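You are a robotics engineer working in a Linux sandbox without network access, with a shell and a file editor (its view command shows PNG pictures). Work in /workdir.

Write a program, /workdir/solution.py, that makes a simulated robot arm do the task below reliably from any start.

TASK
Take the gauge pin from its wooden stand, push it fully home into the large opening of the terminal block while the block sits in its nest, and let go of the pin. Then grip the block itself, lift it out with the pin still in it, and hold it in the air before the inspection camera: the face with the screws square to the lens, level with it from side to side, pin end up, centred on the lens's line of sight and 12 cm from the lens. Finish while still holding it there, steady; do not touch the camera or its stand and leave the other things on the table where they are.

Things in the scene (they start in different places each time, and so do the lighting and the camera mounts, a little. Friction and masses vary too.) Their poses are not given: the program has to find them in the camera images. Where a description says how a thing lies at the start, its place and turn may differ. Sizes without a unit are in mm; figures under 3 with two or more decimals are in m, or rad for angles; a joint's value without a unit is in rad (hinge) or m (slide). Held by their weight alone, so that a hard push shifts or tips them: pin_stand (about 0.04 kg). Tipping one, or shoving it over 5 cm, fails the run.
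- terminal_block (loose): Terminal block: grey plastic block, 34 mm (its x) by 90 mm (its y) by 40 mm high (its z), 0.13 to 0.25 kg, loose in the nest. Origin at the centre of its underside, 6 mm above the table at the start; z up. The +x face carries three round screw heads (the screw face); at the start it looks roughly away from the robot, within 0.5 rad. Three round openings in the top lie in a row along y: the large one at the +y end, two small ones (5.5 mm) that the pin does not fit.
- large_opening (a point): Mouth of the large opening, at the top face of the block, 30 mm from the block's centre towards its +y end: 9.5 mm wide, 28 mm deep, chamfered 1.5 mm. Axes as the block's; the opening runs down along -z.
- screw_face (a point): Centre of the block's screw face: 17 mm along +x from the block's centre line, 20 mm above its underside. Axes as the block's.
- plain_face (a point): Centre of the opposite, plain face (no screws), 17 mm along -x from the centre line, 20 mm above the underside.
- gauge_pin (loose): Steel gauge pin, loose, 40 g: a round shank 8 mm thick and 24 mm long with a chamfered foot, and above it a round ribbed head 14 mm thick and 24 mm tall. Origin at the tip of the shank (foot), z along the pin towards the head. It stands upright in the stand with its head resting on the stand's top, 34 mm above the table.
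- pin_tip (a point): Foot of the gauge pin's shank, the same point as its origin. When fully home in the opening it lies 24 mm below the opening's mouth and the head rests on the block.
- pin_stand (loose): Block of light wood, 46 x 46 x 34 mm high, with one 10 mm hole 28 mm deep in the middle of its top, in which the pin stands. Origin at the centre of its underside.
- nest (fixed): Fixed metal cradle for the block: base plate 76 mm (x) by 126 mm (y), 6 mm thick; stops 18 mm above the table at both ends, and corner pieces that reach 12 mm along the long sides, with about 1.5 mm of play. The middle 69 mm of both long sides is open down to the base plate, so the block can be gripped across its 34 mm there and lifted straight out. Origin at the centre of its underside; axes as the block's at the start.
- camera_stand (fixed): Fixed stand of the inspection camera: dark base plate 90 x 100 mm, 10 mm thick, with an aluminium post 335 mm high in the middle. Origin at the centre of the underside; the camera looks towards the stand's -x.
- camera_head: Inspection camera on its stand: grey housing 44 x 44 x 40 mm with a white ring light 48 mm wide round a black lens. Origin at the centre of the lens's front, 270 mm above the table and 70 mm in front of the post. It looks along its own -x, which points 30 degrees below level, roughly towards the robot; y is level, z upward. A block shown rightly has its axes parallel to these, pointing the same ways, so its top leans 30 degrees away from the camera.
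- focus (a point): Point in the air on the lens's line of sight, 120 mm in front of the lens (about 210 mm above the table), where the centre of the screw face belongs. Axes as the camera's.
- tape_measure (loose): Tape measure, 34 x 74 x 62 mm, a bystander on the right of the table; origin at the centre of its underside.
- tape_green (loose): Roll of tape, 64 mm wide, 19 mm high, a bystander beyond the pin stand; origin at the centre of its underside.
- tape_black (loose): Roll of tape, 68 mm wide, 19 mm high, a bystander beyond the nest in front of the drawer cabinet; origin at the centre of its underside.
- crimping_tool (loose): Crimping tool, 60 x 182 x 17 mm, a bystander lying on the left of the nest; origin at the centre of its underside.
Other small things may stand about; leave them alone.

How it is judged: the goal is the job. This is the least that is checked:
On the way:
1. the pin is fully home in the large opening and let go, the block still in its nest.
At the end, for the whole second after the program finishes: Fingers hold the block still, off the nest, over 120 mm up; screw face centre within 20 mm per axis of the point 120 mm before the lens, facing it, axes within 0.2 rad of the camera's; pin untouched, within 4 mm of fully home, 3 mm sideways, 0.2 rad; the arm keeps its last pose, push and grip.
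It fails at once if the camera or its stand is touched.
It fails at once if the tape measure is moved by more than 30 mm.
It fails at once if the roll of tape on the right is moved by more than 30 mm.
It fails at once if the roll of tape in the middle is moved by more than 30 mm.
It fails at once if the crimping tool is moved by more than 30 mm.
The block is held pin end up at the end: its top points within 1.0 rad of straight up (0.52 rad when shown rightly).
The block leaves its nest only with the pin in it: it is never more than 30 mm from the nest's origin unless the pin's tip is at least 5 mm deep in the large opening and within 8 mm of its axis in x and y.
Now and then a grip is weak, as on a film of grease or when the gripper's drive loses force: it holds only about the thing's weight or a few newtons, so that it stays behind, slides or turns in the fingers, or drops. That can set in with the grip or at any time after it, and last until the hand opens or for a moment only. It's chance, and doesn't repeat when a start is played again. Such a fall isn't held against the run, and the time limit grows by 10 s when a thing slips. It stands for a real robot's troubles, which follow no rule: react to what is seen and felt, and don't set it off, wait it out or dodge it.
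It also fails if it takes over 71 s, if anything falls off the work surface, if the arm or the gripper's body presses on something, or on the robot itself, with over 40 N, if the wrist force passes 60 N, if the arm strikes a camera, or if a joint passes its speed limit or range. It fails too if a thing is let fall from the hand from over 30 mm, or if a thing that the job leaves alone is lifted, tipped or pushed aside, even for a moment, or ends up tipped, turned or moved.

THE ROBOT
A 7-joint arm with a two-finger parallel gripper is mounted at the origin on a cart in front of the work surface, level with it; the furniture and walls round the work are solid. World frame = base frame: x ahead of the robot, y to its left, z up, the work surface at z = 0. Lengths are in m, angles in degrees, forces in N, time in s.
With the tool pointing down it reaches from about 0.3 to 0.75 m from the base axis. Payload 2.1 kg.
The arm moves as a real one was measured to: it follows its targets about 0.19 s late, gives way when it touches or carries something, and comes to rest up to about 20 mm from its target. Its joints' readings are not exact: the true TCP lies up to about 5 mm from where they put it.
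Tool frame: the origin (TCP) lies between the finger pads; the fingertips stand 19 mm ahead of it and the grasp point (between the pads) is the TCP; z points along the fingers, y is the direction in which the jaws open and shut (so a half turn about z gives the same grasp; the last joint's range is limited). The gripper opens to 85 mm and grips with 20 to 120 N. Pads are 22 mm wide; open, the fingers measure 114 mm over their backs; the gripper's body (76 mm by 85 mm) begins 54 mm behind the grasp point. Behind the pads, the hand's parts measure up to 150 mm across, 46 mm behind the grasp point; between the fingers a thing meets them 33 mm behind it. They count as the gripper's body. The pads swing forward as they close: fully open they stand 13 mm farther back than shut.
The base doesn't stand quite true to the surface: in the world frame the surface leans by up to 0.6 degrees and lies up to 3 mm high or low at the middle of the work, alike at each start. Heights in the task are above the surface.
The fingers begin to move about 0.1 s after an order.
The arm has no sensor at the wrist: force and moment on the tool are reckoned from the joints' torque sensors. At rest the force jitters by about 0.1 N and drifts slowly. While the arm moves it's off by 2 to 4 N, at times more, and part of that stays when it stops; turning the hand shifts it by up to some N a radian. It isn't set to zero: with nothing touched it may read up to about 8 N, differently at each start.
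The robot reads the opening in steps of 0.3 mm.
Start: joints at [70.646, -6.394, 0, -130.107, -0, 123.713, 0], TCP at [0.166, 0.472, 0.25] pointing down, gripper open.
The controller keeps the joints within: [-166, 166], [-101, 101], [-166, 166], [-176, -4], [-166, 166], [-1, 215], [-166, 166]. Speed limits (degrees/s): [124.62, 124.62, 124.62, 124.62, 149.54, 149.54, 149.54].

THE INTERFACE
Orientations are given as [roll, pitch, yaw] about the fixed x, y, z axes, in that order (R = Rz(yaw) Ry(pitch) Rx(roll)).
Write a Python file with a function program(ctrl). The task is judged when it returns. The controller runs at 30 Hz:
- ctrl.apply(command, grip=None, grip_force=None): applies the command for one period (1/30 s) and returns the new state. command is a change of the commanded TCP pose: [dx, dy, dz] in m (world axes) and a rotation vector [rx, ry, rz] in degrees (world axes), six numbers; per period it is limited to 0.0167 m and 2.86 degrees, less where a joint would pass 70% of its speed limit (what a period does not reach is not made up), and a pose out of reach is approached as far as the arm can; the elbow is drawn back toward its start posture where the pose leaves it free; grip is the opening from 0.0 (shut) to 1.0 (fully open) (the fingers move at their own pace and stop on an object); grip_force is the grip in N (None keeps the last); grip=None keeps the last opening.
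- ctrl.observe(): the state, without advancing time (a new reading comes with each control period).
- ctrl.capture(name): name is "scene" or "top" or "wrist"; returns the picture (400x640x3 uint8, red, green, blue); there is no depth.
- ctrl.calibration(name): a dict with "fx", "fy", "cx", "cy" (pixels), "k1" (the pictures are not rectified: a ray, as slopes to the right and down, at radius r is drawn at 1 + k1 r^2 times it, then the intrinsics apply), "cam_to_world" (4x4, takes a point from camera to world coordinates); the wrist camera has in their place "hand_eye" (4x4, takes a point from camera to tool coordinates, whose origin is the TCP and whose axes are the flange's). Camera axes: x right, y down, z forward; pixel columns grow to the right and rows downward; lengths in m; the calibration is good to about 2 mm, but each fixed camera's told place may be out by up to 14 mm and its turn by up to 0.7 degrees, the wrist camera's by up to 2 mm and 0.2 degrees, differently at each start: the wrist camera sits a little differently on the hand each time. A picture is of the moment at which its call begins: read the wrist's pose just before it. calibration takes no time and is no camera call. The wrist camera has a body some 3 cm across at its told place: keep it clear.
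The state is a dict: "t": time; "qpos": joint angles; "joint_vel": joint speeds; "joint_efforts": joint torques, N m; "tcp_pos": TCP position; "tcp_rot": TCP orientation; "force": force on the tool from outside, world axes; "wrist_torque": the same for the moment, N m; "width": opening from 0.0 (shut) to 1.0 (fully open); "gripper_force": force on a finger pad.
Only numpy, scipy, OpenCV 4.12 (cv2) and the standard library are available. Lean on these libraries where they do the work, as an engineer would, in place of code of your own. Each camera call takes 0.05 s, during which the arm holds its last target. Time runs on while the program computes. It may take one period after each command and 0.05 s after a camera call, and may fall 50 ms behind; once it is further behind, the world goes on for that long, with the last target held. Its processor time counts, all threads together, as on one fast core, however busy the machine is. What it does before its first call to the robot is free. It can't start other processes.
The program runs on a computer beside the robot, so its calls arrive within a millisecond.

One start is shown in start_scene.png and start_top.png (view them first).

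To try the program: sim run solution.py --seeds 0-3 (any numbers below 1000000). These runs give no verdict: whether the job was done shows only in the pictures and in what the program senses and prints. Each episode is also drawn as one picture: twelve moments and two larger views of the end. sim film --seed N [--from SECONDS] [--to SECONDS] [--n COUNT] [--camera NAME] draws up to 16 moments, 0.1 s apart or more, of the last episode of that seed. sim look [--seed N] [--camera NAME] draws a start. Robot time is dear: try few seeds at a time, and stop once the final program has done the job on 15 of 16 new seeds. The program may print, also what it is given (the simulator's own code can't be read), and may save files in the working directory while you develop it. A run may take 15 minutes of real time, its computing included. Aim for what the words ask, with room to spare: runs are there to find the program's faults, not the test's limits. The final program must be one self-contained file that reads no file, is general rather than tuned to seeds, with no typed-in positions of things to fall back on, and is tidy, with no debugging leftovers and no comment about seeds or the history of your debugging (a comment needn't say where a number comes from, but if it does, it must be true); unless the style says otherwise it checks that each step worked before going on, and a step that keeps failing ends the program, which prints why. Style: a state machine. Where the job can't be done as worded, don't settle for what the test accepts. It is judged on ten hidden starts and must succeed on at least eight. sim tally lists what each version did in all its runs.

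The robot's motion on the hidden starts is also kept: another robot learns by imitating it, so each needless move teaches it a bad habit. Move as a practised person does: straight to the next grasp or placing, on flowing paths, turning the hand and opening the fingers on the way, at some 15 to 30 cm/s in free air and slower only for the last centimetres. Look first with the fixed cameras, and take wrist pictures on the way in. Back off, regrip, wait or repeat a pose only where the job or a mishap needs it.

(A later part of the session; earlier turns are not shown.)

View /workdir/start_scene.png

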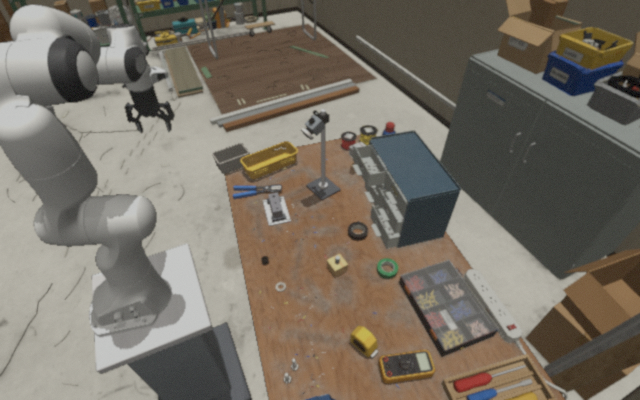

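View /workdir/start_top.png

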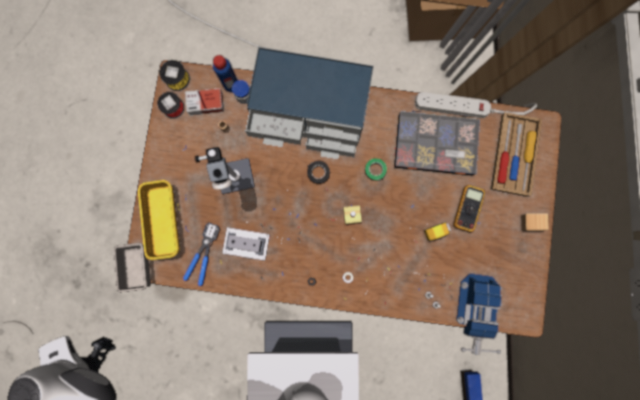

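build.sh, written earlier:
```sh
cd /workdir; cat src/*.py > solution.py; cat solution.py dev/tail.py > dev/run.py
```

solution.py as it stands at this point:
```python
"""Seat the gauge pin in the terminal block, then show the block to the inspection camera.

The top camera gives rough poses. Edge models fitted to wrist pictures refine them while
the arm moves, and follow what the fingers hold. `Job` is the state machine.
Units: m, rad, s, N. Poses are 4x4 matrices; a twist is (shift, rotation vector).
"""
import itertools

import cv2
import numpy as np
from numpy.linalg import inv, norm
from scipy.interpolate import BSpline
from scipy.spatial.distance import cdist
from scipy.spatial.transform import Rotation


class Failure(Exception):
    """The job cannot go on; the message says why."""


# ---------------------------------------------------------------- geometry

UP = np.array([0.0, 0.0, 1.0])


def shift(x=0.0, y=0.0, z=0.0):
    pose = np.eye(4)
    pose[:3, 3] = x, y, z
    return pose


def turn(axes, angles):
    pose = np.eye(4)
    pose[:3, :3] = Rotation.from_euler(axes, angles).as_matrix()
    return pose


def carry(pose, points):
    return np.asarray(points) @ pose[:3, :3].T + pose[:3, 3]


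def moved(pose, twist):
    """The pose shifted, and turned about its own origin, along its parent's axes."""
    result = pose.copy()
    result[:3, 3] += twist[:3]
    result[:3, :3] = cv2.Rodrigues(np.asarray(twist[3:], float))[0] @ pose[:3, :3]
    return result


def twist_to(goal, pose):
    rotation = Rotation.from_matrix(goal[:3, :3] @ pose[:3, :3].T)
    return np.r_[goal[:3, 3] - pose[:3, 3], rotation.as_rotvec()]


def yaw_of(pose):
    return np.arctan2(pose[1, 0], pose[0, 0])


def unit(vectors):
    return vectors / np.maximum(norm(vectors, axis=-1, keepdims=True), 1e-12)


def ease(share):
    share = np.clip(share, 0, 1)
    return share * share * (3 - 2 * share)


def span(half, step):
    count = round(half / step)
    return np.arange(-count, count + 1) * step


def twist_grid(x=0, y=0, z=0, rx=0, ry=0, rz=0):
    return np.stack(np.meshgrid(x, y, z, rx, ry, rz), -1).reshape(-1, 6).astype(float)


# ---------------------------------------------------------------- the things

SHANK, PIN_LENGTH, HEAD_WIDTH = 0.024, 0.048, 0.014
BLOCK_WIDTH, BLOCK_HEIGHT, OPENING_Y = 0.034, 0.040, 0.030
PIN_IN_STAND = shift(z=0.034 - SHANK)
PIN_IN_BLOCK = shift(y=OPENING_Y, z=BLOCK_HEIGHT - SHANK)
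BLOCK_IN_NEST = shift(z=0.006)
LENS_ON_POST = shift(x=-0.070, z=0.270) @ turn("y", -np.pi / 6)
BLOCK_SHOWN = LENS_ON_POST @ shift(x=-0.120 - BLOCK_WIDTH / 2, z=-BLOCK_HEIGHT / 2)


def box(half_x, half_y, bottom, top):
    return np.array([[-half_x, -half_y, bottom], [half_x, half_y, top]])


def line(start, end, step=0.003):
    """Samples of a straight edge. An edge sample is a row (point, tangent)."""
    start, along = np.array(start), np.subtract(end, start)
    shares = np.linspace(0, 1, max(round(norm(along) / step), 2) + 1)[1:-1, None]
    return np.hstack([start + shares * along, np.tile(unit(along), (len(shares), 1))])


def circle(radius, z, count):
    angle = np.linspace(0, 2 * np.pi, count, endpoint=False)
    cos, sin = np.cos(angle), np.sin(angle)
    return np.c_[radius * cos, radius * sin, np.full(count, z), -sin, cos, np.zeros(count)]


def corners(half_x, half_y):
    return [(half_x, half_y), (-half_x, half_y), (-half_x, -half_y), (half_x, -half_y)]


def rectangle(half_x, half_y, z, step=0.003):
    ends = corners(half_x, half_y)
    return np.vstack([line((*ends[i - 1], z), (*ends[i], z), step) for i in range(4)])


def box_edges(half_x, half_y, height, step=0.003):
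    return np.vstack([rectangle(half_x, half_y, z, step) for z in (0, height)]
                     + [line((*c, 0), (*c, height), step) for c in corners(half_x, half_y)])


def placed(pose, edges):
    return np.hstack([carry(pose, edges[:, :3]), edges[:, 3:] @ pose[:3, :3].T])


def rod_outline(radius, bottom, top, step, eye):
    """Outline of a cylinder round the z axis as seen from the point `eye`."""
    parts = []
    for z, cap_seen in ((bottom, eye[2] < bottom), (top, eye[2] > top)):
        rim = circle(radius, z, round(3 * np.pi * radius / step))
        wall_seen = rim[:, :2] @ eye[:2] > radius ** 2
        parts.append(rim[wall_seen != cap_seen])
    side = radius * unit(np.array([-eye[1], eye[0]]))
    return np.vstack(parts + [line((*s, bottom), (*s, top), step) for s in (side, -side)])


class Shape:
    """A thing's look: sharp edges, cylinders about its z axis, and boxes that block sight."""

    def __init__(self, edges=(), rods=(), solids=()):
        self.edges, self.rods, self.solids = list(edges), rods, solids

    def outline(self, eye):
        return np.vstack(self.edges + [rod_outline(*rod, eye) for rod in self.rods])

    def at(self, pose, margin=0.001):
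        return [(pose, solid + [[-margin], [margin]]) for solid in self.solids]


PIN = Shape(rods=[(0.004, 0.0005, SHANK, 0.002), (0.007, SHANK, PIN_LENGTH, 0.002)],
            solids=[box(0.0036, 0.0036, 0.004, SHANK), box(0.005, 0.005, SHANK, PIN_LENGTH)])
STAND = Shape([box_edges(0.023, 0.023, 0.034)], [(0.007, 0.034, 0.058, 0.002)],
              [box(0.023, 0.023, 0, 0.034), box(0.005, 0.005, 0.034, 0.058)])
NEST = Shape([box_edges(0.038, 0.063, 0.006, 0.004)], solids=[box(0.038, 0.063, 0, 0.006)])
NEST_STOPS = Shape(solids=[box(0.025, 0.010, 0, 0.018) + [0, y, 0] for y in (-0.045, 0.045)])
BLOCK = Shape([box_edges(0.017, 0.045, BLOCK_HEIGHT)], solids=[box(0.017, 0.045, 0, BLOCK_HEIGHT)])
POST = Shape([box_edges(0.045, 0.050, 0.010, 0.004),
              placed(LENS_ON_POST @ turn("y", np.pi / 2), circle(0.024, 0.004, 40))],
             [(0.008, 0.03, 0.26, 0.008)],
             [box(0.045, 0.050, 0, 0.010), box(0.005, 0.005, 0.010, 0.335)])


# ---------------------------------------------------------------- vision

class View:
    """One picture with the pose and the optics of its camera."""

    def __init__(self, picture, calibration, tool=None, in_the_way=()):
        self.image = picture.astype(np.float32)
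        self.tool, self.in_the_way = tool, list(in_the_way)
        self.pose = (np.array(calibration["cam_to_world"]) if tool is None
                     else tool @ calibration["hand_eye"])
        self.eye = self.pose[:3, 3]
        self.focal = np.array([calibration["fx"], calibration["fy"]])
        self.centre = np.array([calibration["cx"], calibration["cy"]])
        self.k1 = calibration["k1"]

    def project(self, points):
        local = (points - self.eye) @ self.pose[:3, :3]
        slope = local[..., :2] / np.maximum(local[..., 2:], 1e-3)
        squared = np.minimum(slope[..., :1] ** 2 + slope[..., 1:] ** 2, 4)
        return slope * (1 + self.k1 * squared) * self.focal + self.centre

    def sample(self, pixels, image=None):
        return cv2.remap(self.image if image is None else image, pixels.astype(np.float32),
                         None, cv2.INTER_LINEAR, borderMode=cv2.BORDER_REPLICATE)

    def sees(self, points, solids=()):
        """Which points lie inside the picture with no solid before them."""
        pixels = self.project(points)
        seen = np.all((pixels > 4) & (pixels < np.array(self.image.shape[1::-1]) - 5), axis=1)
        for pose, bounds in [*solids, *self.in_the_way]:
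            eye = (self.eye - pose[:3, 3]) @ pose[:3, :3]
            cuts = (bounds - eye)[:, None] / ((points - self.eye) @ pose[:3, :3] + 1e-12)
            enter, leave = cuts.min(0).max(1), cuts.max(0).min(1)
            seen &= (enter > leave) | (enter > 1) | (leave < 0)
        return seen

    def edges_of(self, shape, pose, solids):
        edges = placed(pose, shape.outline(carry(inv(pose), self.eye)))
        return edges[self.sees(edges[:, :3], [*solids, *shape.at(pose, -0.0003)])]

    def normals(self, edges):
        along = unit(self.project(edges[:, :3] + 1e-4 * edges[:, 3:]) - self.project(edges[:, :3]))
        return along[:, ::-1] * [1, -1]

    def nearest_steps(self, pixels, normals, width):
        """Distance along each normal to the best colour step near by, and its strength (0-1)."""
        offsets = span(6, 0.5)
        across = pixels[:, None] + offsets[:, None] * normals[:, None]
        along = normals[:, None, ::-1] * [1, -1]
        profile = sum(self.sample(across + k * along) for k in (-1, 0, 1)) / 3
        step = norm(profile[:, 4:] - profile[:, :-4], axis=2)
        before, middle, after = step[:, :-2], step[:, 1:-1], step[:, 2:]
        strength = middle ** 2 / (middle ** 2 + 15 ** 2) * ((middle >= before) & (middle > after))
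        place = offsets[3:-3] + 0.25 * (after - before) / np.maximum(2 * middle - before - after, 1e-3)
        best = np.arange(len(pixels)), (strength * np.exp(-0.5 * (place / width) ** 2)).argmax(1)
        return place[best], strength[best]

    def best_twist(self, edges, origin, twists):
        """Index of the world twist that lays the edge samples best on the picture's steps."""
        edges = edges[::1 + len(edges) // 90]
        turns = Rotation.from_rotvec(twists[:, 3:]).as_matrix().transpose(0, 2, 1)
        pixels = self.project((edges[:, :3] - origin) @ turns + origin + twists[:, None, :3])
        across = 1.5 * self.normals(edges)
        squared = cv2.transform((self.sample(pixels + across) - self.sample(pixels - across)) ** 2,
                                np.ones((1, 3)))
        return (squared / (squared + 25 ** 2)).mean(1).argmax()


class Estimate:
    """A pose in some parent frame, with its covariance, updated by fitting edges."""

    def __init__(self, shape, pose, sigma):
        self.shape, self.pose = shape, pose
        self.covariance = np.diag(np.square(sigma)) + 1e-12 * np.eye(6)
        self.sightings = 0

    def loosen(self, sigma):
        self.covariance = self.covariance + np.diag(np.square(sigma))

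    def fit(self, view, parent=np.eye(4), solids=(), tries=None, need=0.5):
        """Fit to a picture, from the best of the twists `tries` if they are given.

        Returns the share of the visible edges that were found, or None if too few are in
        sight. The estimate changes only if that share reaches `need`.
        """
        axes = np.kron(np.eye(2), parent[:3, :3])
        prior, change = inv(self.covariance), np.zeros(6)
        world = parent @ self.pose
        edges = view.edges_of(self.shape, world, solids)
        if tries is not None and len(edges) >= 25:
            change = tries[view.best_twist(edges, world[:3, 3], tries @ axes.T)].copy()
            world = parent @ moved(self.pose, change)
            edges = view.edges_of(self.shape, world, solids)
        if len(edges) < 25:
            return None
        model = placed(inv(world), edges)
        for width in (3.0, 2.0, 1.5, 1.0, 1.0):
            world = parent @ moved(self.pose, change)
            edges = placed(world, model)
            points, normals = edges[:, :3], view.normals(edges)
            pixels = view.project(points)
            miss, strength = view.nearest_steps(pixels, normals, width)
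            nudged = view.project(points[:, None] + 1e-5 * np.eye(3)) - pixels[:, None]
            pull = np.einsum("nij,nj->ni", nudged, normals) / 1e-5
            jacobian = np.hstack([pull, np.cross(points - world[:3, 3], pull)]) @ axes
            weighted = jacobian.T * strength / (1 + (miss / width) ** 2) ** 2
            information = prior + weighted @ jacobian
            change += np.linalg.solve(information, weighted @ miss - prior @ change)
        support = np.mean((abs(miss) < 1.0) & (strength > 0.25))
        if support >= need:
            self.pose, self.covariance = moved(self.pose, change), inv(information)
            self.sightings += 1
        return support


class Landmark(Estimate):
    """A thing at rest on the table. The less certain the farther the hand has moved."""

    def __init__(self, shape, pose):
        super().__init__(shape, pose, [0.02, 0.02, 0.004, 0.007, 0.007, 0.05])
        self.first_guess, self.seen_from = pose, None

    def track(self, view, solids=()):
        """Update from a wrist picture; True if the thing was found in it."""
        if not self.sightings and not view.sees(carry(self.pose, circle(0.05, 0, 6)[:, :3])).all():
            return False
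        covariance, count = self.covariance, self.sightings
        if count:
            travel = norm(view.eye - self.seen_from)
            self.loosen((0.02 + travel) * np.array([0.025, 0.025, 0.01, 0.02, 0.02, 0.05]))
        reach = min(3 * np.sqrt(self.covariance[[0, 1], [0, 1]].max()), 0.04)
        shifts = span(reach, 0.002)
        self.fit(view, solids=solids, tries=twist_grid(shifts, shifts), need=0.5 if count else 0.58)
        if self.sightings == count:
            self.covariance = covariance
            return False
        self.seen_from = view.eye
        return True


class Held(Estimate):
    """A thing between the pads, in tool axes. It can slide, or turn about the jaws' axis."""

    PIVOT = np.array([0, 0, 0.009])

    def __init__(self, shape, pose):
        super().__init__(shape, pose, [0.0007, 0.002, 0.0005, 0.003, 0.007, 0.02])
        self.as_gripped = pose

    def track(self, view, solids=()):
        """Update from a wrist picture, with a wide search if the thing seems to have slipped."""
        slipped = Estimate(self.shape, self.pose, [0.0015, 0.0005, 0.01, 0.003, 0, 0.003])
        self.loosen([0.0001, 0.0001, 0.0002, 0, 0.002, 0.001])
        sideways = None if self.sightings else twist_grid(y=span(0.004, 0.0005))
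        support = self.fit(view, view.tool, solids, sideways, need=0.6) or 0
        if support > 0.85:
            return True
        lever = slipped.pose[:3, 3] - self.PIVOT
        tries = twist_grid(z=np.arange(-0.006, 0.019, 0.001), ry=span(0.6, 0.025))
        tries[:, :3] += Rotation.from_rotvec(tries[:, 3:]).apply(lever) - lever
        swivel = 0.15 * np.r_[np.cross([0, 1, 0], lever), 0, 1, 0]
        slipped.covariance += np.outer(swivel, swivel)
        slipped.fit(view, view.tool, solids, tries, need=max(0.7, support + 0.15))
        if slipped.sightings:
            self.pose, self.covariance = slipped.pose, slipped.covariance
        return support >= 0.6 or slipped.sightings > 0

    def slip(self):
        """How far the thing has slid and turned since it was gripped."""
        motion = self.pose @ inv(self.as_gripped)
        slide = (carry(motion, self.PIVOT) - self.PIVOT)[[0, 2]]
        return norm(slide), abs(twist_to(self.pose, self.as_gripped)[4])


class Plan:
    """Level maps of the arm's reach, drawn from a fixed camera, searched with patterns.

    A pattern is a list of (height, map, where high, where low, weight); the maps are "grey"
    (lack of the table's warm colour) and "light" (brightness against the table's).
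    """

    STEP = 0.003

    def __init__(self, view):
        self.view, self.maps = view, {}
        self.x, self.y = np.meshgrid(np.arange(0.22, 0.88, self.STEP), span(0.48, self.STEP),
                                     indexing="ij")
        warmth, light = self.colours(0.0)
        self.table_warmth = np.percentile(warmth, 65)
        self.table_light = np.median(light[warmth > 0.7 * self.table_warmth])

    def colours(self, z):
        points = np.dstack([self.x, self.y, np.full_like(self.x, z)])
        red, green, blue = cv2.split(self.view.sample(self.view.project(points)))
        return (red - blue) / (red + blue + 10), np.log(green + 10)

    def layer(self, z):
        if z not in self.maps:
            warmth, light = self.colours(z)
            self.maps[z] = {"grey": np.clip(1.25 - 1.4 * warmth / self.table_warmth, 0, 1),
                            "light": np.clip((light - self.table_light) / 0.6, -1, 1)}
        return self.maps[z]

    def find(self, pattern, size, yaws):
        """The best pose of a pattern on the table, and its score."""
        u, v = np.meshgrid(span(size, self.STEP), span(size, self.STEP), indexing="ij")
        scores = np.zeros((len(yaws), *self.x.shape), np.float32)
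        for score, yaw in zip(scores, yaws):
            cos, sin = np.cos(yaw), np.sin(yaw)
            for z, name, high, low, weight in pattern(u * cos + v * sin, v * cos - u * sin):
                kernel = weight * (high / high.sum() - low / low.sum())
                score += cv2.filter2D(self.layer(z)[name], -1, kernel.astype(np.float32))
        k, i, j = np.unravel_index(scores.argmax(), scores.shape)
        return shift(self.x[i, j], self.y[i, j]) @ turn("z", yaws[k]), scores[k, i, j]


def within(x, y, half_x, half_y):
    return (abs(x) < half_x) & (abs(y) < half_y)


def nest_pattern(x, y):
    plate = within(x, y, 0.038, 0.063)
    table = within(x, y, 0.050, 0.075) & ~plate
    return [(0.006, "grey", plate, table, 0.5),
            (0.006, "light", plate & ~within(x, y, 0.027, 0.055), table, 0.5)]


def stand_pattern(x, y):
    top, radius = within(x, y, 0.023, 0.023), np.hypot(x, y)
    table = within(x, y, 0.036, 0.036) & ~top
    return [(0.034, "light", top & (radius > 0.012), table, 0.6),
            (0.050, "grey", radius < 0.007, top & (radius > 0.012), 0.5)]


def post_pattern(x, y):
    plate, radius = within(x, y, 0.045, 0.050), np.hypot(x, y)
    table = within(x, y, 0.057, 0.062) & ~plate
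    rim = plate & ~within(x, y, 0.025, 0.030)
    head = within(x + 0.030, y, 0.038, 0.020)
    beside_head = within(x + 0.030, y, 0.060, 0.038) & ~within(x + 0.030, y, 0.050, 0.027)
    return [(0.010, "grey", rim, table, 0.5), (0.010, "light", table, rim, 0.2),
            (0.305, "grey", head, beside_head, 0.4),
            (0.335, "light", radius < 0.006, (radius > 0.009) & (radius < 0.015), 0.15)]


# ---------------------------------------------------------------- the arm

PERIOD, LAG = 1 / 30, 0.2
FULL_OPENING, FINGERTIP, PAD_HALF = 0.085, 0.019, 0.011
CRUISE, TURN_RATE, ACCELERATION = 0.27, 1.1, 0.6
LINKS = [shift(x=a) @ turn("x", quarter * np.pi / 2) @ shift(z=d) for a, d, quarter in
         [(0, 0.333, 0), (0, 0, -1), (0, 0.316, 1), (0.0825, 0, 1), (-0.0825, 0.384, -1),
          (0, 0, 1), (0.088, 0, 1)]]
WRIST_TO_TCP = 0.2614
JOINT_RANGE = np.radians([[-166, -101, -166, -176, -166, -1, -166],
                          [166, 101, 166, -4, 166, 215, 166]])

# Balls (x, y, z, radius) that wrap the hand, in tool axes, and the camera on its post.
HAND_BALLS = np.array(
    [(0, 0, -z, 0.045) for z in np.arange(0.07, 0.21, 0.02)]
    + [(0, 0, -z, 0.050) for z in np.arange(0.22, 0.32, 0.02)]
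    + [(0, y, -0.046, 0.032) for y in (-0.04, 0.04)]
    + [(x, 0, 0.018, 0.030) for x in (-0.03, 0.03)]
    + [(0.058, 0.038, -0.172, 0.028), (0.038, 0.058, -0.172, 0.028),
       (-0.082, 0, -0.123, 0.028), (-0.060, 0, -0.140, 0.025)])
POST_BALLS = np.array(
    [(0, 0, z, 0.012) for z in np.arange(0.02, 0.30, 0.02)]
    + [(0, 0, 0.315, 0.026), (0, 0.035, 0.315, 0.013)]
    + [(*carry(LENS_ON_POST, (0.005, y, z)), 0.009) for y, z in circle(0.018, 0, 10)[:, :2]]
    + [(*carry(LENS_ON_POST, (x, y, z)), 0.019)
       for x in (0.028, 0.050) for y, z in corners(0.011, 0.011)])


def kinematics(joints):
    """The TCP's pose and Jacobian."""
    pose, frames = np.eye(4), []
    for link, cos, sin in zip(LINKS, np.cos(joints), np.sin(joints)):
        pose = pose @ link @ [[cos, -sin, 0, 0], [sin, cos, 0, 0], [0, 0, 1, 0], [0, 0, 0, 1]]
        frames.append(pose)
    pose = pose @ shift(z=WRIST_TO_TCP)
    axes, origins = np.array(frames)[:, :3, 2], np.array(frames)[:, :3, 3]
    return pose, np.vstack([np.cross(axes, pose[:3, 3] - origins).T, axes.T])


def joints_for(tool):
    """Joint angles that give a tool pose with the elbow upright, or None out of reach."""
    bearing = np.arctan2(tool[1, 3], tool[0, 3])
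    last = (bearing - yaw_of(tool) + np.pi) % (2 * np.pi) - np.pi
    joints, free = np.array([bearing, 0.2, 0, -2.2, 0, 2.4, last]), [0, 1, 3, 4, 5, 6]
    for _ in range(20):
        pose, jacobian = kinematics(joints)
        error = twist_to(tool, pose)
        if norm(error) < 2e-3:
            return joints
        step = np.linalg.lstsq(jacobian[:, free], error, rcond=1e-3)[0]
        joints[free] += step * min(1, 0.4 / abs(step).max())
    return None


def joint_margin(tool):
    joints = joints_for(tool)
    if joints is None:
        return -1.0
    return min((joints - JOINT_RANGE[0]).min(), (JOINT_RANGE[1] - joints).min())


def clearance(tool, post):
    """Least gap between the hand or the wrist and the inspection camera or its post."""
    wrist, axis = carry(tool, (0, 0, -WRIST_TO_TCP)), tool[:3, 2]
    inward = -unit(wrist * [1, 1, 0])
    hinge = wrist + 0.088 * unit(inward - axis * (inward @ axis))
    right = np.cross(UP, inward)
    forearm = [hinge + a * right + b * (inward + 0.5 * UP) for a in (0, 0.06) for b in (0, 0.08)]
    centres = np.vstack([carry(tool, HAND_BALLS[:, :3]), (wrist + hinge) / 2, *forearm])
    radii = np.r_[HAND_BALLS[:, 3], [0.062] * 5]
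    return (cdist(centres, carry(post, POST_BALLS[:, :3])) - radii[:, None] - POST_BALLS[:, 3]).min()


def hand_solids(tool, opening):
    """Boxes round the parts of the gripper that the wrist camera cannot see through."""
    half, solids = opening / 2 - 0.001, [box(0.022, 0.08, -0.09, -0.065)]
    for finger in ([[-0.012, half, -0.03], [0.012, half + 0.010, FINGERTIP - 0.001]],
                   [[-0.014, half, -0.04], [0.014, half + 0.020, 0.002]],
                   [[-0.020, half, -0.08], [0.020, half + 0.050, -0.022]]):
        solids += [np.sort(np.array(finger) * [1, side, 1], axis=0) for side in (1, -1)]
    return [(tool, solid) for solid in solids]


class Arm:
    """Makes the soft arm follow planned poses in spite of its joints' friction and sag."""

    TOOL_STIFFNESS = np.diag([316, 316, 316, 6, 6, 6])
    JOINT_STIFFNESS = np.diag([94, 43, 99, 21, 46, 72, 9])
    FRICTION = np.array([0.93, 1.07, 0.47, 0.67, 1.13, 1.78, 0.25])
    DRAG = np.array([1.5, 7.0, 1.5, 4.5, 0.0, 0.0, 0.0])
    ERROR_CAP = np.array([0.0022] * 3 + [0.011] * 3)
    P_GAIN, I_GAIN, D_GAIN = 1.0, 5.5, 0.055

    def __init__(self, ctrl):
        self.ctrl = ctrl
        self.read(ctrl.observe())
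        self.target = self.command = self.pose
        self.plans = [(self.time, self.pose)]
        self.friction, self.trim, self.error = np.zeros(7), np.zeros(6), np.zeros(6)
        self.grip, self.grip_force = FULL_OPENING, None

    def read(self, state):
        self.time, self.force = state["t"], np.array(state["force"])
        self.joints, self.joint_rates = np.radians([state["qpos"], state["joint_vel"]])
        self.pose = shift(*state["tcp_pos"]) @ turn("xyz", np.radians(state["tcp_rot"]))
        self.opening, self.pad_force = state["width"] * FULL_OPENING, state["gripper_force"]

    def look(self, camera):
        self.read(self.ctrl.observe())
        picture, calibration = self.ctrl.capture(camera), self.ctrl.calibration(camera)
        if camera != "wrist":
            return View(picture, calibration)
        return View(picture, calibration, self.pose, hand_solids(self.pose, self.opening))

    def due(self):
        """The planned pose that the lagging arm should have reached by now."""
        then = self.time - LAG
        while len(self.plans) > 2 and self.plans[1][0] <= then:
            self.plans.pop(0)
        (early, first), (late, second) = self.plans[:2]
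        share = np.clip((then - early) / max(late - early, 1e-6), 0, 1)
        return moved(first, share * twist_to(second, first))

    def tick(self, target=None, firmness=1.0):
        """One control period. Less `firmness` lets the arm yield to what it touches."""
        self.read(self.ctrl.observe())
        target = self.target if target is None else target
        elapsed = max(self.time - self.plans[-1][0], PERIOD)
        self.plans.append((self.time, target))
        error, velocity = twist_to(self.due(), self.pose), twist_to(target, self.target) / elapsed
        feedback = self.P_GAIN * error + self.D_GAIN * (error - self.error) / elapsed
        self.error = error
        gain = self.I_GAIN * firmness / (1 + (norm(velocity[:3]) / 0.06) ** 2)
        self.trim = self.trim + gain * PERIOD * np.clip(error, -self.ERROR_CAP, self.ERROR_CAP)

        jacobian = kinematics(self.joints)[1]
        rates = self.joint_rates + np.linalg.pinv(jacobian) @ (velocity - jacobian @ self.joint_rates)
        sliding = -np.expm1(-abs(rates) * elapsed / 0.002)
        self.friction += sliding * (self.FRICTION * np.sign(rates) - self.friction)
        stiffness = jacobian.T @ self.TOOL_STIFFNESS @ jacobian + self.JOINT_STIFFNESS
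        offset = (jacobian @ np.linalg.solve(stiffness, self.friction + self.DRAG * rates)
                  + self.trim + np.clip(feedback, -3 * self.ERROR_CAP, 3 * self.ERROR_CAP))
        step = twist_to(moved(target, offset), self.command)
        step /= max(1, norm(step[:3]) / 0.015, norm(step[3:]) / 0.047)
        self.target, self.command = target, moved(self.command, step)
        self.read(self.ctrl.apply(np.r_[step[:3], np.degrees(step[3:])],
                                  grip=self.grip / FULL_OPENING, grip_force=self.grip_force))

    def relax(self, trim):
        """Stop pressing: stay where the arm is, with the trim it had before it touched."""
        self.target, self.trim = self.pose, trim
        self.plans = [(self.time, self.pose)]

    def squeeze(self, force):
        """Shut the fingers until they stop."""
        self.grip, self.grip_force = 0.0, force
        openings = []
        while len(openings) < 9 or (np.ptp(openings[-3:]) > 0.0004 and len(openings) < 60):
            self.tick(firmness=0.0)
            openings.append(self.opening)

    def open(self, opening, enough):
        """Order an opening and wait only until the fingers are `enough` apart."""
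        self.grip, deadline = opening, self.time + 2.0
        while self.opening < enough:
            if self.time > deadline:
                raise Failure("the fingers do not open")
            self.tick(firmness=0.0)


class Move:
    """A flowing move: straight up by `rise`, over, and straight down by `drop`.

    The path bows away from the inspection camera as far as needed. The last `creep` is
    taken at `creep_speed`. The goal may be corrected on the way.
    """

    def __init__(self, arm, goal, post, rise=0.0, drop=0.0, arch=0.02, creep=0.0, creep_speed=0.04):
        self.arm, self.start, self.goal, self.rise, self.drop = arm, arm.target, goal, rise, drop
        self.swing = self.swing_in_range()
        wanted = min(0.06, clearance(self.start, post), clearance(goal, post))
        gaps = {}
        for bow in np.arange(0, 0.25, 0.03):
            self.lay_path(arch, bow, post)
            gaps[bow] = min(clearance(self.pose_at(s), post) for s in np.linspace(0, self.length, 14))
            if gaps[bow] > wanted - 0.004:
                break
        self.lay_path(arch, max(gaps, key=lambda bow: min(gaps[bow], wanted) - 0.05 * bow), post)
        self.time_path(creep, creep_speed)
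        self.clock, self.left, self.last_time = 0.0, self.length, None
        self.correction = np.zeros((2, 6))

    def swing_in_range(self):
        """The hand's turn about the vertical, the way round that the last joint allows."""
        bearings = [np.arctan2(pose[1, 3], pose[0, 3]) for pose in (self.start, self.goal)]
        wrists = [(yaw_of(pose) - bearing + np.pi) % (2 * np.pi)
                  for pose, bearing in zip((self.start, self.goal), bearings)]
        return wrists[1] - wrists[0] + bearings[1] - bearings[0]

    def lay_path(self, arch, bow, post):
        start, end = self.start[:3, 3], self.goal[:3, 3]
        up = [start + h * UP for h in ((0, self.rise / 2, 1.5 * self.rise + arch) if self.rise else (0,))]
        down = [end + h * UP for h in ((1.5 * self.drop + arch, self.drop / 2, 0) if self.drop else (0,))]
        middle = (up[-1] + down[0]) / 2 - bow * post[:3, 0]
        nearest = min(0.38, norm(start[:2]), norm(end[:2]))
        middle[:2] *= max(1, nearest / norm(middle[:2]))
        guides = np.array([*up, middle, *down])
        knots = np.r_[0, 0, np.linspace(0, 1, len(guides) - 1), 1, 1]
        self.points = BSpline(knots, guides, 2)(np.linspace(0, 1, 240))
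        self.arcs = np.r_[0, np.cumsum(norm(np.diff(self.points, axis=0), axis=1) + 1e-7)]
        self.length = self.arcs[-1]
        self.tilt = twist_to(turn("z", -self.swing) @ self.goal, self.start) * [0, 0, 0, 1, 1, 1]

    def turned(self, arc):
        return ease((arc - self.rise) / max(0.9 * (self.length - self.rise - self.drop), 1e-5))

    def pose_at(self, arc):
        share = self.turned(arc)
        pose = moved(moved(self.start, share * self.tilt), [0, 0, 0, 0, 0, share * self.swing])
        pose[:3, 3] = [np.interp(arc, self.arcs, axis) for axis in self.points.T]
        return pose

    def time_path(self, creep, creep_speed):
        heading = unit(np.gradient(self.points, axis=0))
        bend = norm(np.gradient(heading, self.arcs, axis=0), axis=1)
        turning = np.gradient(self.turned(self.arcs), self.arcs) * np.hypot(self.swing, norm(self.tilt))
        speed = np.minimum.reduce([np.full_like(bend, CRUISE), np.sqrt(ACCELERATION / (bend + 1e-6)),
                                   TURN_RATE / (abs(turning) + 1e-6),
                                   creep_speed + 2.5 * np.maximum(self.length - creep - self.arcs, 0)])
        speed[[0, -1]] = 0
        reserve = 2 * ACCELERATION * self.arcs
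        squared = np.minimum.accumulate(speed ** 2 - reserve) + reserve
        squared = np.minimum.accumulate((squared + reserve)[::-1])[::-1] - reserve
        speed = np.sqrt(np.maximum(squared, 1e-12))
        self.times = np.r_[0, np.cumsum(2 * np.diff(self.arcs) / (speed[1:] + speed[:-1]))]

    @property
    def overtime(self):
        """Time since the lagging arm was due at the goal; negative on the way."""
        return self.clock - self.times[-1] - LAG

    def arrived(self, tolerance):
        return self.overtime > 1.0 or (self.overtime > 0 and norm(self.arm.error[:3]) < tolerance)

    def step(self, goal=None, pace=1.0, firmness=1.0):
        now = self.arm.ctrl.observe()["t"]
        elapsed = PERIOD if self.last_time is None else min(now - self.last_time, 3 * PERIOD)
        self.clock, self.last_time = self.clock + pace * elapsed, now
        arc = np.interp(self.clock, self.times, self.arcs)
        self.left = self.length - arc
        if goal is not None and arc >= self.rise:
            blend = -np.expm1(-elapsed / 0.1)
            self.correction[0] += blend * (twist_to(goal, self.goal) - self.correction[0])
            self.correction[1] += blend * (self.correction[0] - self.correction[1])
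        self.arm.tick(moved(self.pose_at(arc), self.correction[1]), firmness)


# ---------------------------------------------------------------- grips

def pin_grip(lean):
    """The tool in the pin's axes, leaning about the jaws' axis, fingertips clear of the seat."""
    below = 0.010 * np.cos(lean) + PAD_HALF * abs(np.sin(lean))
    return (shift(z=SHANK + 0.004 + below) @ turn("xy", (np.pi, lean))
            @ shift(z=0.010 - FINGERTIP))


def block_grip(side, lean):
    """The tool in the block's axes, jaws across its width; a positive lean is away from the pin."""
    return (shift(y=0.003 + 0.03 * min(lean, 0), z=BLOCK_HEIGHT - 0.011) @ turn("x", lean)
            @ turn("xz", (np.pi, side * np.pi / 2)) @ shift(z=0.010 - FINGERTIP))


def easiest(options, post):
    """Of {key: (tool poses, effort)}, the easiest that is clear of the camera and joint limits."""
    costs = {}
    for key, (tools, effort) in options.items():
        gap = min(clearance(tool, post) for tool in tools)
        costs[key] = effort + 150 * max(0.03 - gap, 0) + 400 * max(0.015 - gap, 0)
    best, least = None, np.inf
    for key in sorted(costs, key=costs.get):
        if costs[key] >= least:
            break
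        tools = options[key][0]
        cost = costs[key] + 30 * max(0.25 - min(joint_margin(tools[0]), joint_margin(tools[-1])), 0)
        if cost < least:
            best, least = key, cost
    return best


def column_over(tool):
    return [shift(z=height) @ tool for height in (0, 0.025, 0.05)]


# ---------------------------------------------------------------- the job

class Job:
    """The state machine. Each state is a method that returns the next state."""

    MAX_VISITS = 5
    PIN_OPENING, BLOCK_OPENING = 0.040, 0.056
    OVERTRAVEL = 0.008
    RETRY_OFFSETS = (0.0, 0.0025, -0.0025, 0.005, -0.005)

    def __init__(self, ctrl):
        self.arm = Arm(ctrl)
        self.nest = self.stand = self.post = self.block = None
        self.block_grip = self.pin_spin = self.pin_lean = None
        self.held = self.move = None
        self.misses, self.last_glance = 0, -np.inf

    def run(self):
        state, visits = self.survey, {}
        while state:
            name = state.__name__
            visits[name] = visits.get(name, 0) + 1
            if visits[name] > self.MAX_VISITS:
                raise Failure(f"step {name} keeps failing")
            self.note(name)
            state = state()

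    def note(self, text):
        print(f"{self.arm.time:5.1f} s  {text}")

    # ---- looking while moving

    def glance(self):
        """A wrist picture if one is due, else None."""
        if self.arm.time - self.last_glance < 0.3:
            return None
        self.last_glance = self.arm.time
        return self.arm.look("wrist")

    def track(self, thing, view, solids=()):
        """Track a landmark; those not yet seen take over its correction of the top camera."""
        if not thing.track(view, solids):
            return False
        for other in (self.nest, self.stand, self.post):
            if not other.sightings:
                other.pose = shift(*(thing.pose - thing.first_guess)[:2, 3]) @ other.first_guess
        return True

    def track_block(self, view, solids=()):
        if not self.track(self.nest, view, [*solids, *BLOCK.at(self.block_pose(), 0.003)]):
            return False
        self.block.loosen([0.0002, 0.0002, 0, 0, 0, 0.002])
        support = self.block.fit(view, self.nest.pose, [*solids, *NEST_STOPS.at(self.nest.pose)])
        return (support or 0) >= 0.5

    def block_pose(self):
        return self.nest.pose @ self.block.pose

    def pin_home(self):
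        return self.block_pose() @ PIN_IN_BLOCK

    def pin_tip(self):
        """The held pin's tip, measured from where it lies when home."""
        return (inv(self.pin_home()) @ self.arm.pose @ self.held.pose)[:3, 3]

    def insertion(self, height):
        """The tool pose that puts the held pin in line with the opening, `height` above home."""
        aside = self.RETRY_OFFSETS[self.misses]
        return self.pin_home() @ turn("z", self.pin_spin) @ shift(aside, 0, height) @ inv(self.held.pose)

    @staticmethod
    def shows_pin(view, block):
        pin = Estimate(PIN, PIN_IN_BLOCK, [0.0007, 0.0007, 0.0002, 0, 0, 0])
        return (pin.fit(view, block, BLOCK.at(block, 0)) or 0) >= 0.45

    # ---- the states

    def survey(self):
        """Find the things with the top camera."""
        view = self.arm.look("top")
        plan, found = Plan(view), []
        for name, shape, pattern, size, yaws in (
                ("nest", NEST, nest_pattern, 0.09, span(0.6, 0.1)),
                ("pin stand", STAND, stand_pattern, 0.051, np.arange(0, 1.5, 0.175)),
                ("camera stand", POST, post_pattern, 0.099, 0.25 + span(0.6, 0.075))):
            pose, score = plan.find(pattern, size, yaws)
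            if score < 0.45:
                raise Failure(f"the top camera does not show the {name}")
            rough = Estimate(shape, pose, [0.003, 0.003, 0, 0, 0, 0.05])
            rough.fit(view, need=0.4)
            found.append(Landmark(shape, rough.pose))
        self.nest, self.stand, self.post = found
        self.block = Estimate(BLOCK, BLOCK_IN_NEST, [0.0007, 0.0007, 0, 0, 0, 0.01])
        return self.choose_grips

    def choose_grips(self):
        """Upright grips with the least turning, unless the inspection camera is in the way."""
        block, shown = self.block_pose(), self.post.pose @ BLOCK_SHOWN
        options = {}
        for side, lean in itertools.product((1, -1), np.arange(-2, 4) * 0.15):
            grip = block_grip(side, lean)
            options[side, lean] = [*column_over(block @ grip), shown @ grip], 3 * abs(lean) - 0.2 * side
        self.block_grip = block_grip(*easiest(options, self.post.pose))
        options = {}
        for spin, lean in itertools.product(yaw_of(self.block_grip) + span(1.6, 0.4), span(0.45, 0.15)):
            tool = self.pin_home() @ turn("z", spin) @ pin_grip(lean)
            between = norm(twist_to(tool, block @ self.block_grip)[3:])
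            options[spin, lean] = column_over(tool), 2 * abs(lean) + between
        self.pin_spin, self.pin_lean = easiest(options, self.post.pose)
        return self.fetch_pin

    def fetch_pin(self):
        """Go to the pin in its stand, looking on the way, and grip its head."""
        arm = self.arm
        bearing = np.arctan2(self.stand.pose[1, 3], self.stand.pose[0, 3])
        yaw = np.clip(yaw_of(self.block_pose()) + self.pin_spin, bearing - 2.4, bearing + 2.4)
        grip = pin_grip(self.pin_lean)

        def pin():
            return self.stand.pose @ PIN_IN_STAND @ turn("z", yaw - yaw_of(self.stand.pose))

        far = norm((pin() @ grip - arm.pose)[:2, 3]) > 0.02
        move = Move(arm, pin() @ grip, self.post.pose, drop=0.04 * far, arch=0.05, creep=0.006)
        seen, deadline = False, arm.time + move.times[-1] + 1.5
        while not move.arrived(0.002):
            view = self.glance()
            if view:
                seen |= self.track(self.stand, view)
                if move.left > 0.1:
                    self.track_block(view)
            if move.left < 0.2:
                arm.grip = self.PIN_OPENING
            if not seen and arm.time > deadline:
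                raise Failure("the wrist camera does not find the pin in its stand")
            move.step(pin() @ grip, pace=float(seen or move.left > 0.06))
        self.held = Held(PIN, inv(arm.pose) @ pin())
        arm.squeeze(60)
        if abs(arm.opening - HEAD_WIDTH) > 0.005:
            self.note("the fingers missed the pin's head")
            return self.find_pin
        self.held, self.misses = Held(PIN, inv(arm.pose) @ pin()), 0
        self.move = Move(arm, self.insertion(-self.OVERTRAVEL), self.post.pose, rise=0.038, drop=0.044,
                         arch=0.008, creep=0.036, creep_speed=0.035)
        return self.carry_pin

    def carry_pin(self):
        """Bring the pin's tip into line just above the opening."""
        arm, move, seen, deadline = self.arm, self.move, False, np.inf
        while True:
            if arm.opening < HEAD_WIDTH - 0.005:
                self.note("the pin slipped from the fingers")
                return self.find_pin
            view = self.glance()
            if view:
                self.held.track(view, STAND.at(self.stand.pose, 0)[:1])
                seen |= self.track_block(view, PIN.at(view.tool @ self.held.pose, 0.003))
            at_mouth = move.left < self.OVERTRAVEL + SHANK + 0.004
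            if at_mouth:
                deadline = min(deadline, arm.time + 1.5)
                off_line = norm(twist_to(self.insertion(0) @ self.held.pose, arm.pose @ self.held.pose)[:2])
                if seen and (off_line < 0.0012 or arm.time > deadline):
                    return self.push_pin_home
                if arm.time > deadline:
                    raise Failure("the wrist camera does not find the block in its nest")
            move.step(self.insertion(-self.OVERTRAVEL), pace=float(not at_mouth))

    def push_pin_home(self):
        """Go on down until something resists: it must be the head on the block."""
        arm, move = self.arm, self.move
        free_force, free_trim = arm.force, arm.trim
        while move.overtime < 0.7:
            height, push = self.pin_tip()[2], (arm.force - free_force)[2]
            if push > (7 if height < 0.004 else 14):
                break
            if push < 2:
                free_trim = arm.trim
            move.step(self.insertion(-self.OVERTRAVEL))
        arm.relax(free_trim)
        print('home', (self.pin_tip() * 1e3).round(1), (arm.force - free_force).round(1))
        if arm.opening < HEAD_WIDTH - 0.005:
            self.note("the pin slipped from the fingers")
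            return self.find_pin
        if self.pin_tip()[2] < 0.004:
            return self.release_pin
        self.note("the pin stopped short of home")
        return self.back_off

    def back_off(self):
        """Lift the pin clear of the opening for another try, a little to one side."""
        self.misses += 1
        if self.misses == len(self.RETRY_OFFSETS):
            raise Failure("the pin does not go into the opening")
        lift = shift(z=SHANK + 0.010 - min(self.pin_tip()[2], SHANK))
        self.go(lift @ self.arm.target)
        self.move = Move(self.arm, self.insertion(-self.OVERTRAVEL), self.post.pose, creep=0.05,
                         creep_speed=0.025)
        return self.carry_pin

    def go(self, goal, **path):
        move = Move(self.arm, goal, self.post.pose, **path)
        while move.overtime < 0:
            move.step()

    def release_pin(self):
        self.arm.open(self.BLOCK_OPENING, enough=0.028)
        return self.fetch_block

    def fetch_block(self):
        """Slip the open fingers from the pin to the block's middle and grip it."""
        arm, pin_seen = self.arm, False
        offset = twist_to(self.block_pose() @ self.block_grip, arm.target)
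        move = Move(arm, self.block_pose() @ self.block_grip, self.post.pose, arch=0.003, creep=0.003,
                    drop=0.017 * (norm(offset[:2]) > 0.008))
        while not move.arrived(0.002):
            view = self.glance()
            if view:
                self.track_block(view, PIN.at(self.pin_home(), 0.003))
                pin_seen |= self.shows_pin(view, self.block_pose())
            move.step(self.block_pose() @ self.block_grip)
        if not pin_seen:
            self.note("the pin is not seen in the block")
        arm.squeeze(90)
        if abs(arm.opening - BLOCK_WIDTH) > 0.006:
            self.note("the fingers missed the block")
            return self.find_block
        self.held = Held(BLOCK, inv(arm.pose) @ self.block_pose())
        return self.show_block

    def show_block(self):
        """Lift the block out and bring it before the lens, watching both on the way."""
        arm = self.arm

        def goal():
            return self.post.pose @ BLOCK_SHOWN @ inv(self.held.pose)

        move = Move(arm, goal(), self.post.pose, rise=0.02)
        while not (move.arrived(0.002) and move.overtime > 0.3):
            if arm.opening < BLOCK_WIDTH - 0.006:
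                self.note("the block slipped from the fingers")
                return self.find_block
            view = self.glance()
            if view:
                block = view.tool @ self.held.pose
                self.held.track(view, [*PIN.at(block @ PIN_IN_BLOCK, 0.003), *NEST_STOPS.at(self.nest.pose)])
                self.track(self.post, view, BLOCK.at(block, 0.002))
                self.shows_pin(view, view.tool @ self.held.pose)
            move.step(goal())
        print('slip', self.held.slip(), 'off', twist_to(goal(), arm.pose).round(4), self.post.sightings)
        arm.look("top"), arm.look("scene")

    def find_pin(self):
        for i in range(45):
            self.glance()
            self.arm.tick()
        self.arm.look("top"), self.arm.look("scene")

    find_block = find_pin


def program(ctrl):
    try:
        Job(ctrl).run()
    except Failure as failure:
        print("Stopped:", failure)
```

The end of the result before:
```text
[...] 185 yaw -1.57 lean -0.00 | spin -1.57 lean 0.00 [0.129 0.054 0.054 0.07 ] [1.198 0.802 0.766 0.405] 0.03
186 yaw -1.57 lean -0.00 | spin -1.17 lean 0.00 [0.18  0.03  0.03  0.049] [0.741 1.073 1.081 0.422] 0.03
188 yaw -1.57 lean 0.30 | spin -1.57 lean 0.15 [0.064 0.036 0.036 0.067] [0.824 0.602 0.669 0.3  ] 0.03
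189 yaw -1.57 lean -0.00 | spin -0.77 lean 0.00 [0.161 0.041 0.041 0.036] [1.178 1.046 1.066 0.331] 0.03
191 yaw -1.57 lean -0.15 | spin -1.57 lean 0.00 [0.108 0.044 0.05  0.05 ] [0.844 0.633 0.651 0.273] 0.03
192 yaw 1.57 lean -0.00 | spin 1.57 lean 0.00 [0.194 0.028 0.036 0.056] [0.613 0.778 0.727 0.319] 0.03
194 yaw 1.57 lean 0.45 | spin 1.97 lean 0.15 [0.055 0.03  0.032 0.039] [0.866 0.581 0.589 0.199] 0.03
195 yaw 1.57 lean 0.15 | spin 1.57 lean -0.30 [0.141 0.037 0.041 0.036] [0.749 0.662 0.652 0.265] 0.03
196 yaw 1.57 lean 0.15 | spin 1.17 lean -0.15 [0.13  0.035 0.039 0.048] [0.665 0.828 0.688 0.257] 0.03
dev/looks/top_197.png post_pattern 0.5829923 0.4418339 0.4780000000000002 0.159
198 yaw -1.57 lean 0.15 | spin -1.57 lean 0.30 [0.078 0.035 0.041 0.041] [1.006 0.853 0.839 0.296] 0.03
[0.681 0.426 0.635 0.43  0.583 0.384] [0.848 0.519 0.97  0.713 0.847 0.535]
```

```bash
cd /workdir; cat > dev/ed.py <<'E'
def sub(f,a,b):
    f='/workdir/src/'+{'a':'a_geom','b':'b_vision','c':'c_arm','d':'d_job'}[f]+'.py'
    s=open(f).read(); assert s.count(a)==1,(s.count(a),a); open(f,'w').write(s.replace(a,b))
def between(f,a,b,new):
    f='/workdir/src/'+{'a':'a_geom','b':'b_vision','c':'c_arm','d':'d_job'}[f]+'.py'
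    s=open(f).read(); i=s.index(a); j=s.index(b,i); open(f,'w').write(s[:i]+new+s[j:])
E
PYTHONPATH=dev python3 - <<'E'
from ed import *
sub('b','''    def find(self, pattern, size, yaws):
        """The best pose of a pattern on the table, and its score."""''','''    def distance_from(self, pose):
        return np.hypot(self.x - pose[0, 3], self.y - pose[1, 3])

    def find(self, pattern, size, yaws, allowed):
        """The best pose of a pattern on the allowed part of the table, and its score."""''')
sub('b',"        k, i, j = np.unravel_index(scores.argmax(), scores.shape)","        scores *= allowed\n        k, i, j = np.unravel_index(scores.argmax(), scores.shape)")
sub('b',"        warmth, light = self.colours(0.0)\n","        self.in_reach = abs(np.hypot(self.x, self.y) - 0.53) < 0.24\n        warmth, light = self.colours(0.0)\n")
between('d',"        view = self.arm.look(\"top\")\n        plan, found","        self.block = Estimate",'''        plan = Plan(self.arm.look("top"))

        def locate(name, shape, *search):
            pose, score = plan.find(*search)
            if score < 0.45:
                raise Failure(f"the top camera does not show the {name}")
            rough = Estimate(shape, pose, [0.003, 0.003, 0, 0, 0, 0.05])
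            rough.fit(plan.view, need=0.4)
            return Landmark(shape, rough.pose)

        self.nest = locate("nest", NEST, nest_pattern, 0.09, span(0.6, 0.1), plan.in_reach)
        self.stand = locate("pin stand", STAND, stand_pattern, 0.051, span(0.7, 0.175), plan.in_reach)
        self.post = locate("camera stand", POST, post_pattern, 0.099, 0.25 + span(0.6, 0.075),
                           plan.distance_from(self.nest.pose) > 0.085)
''')
sub('c',"np.linspace(0, self.length, 14)","np.linspace(0, self.length, 24)")
sub('d',"30 * max(0.25 - min","30 * max(0.2 - min")
E
sh dev/build.sh; time sim run dev/run.py --seeds 1,2,11,105,114,138,194,104 | grep -v "^    .* s  [a-z_]*$"
```

```text
seed 1: ran (16.05 s, 0.6 s of it while the program computed)
  peaks (forces smoothed over 0.04 s; joint_speed as a share of its limit): {'wrist_N': 8.11, 'joint_speed': 0.65}
  printed:
    key 430251
    grip yaw 1.57 lean -0.00 | pin spin 1.57 lean 0.00
    home [ 1.3 -1.  -1.1] [-2.2  0.8  7.2]
    slip (np.float64(0.003159323225958874), np.float64(0.005265259696420865)) off [-0.0009  0.0121  0.0076  0.0015 -0.0348  0.0004] 5
seed 2: ran (14.88 s, 0.58 s of it while the program computed)
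  peaks (forces smoothed over 0.04 s; joint_speed as a share of its limit): {'wrist_N': 8.16, 'joint_speed': 0.63}
  printed:
    key 423694
    grip yaw 1.57 lean -0.00 | pin spin 1.57 lean 0.00
    home [-0.6  0.5 -0.2] [-0.4  0.3  7.1]
    slip (np.float64(0.0019252348925666318), np.float64(0.006079917926746323)) off [ 0.001   0.0004  0.0016  0.0009 -0.0112  0.0083] 4
seed 11: ran (13.88 s, 0.57 s of it while the program computed)
  peaks (forces smoothed over 0.04 s; joint_speed as a share of its limit): {'wrist_N': 7.87, 'joint_speed': 0.56}
  printed:
    key 407574
    grip yaw 1.57 lean -0.00 | pin spin 1.57 lean 0.00
    home [0.4 0.4 1.5] [-0.7 -1.6 13.3]
    slip (np.float64(0.0029871404146928054), np.float64(0.007389754219269871)) off [ 0.0007  0.0016  0.0009  0.0022 -0.0051 -0.0012] 4
seed 105: ran (15.99 s, 0.62 s of it while the program computed)
  peaks (forces smoothed over 0.04 s; joint_speed as a share of its limit): {'wrist_N': 10.86, 'joint_speed': 0.45}
  printed:
    key 425069
    grip yaw -1.57 lean 0.30 | pin spin -0.37 lean -0.30
    home [2.1 0.4 0.2] [-1.8  0.1  7.6]
     12.7 s  the fingers missed the block
seed 114: ran (15.39 s, 0.56 s of it while the program computed)
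  peaks (forces smoothed over 0.04 s; joint_speed as a share of its limit): {'wrist_N': 8.8, 'joint_speed': 0.63}
  printed:
    key 413899
    grip yaw -1.57 lean 0.30 | pin spin -1.17 lean -0.15
    home [ 0.8 -0.5 -3.1] [-1.6 -0.5  8. ]
    slip (np.float64(0.0019305516786557956), np.float64(0.01644174688719115)) off [ 0.0002 -0.0005  0.004   0.0004 -0.0238  0.0017] 0
seed 138: ran (17.17 s, 0.56 s of it while the program computed)
  peaks (forces smoothed over 0.04 s; joint_speed as a share of its limit): {'wrist_N': 9.9, 'joint_speed': 0.65}
  printed:
    key 425390
    grip yaw -1.57 lean 0.30 | pin spin -1.17 lean -0.30
    home [2.2 0.3 1.2] [-3.6  1.4  8.3]
    slip (np.float64(0.0016095511998037123), np.float64(0.020627860882158802)) off [-0.001  -0.0001  0.0019  0.0012 -0.0183  0.0014] 7
seed 194: ran (7.62 s, 0.55 s of it while the program computed)
  peaks (forces smoothed over 0.04 s; joint_speed as a share of its limit): {'wrist_N': 1.91, 'joint_speed': 0.35}
  printed:
    key 414758
    grip yaw -1.57 lean 0.15 | pin spin -1.97 lean 0.15
    Stopped: the wrist camera does not find the pin in its stand
seed 104: ran (15.14 s, 0.53 s of it while the program computed)
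  peaks (forces smoothed over 0.04 s; joint_speed as a share of its limit): {'wrist_N': 9.26, 'joint_speed': 0.48}
  printed:
    key 407689
    grip yaw -1.57 lean -0.00 | pin spin -1.17 lean 0.00
    home [0.5 0.2 1.8] [-3.7 -1.8 13.7]
    slip (np.float64(0.0019895403368757995), np.float64(0.000652130026194269)) off [-0.0001  0.0004  0.0012  0.0025 -0.0039  0.002 ] 4
seed 1 drawn, picture: /workdir/pics/film_22_1.png
seed 2 drawn, picture: /workdir/pics/film_22_2.png
seed 11 drawn, picture: /workdir/pics/film_22_11.png
seed 104 drawn, picture: /workdir/pics/film_22_104.png
seed 105 drawn, picture: /workdir/pics/film_22_105.png
seed 114 drawn, picture: /workdir/pics/film_22_114.png
seed 138 drawn, picture: /workdir/pics/film_22_138.png
seed 194 drawn, picture: /workdir/pics/film_22_194.png
8 run

real	2m10.181s
user	0m0.028s
sys	0m0.014s
```

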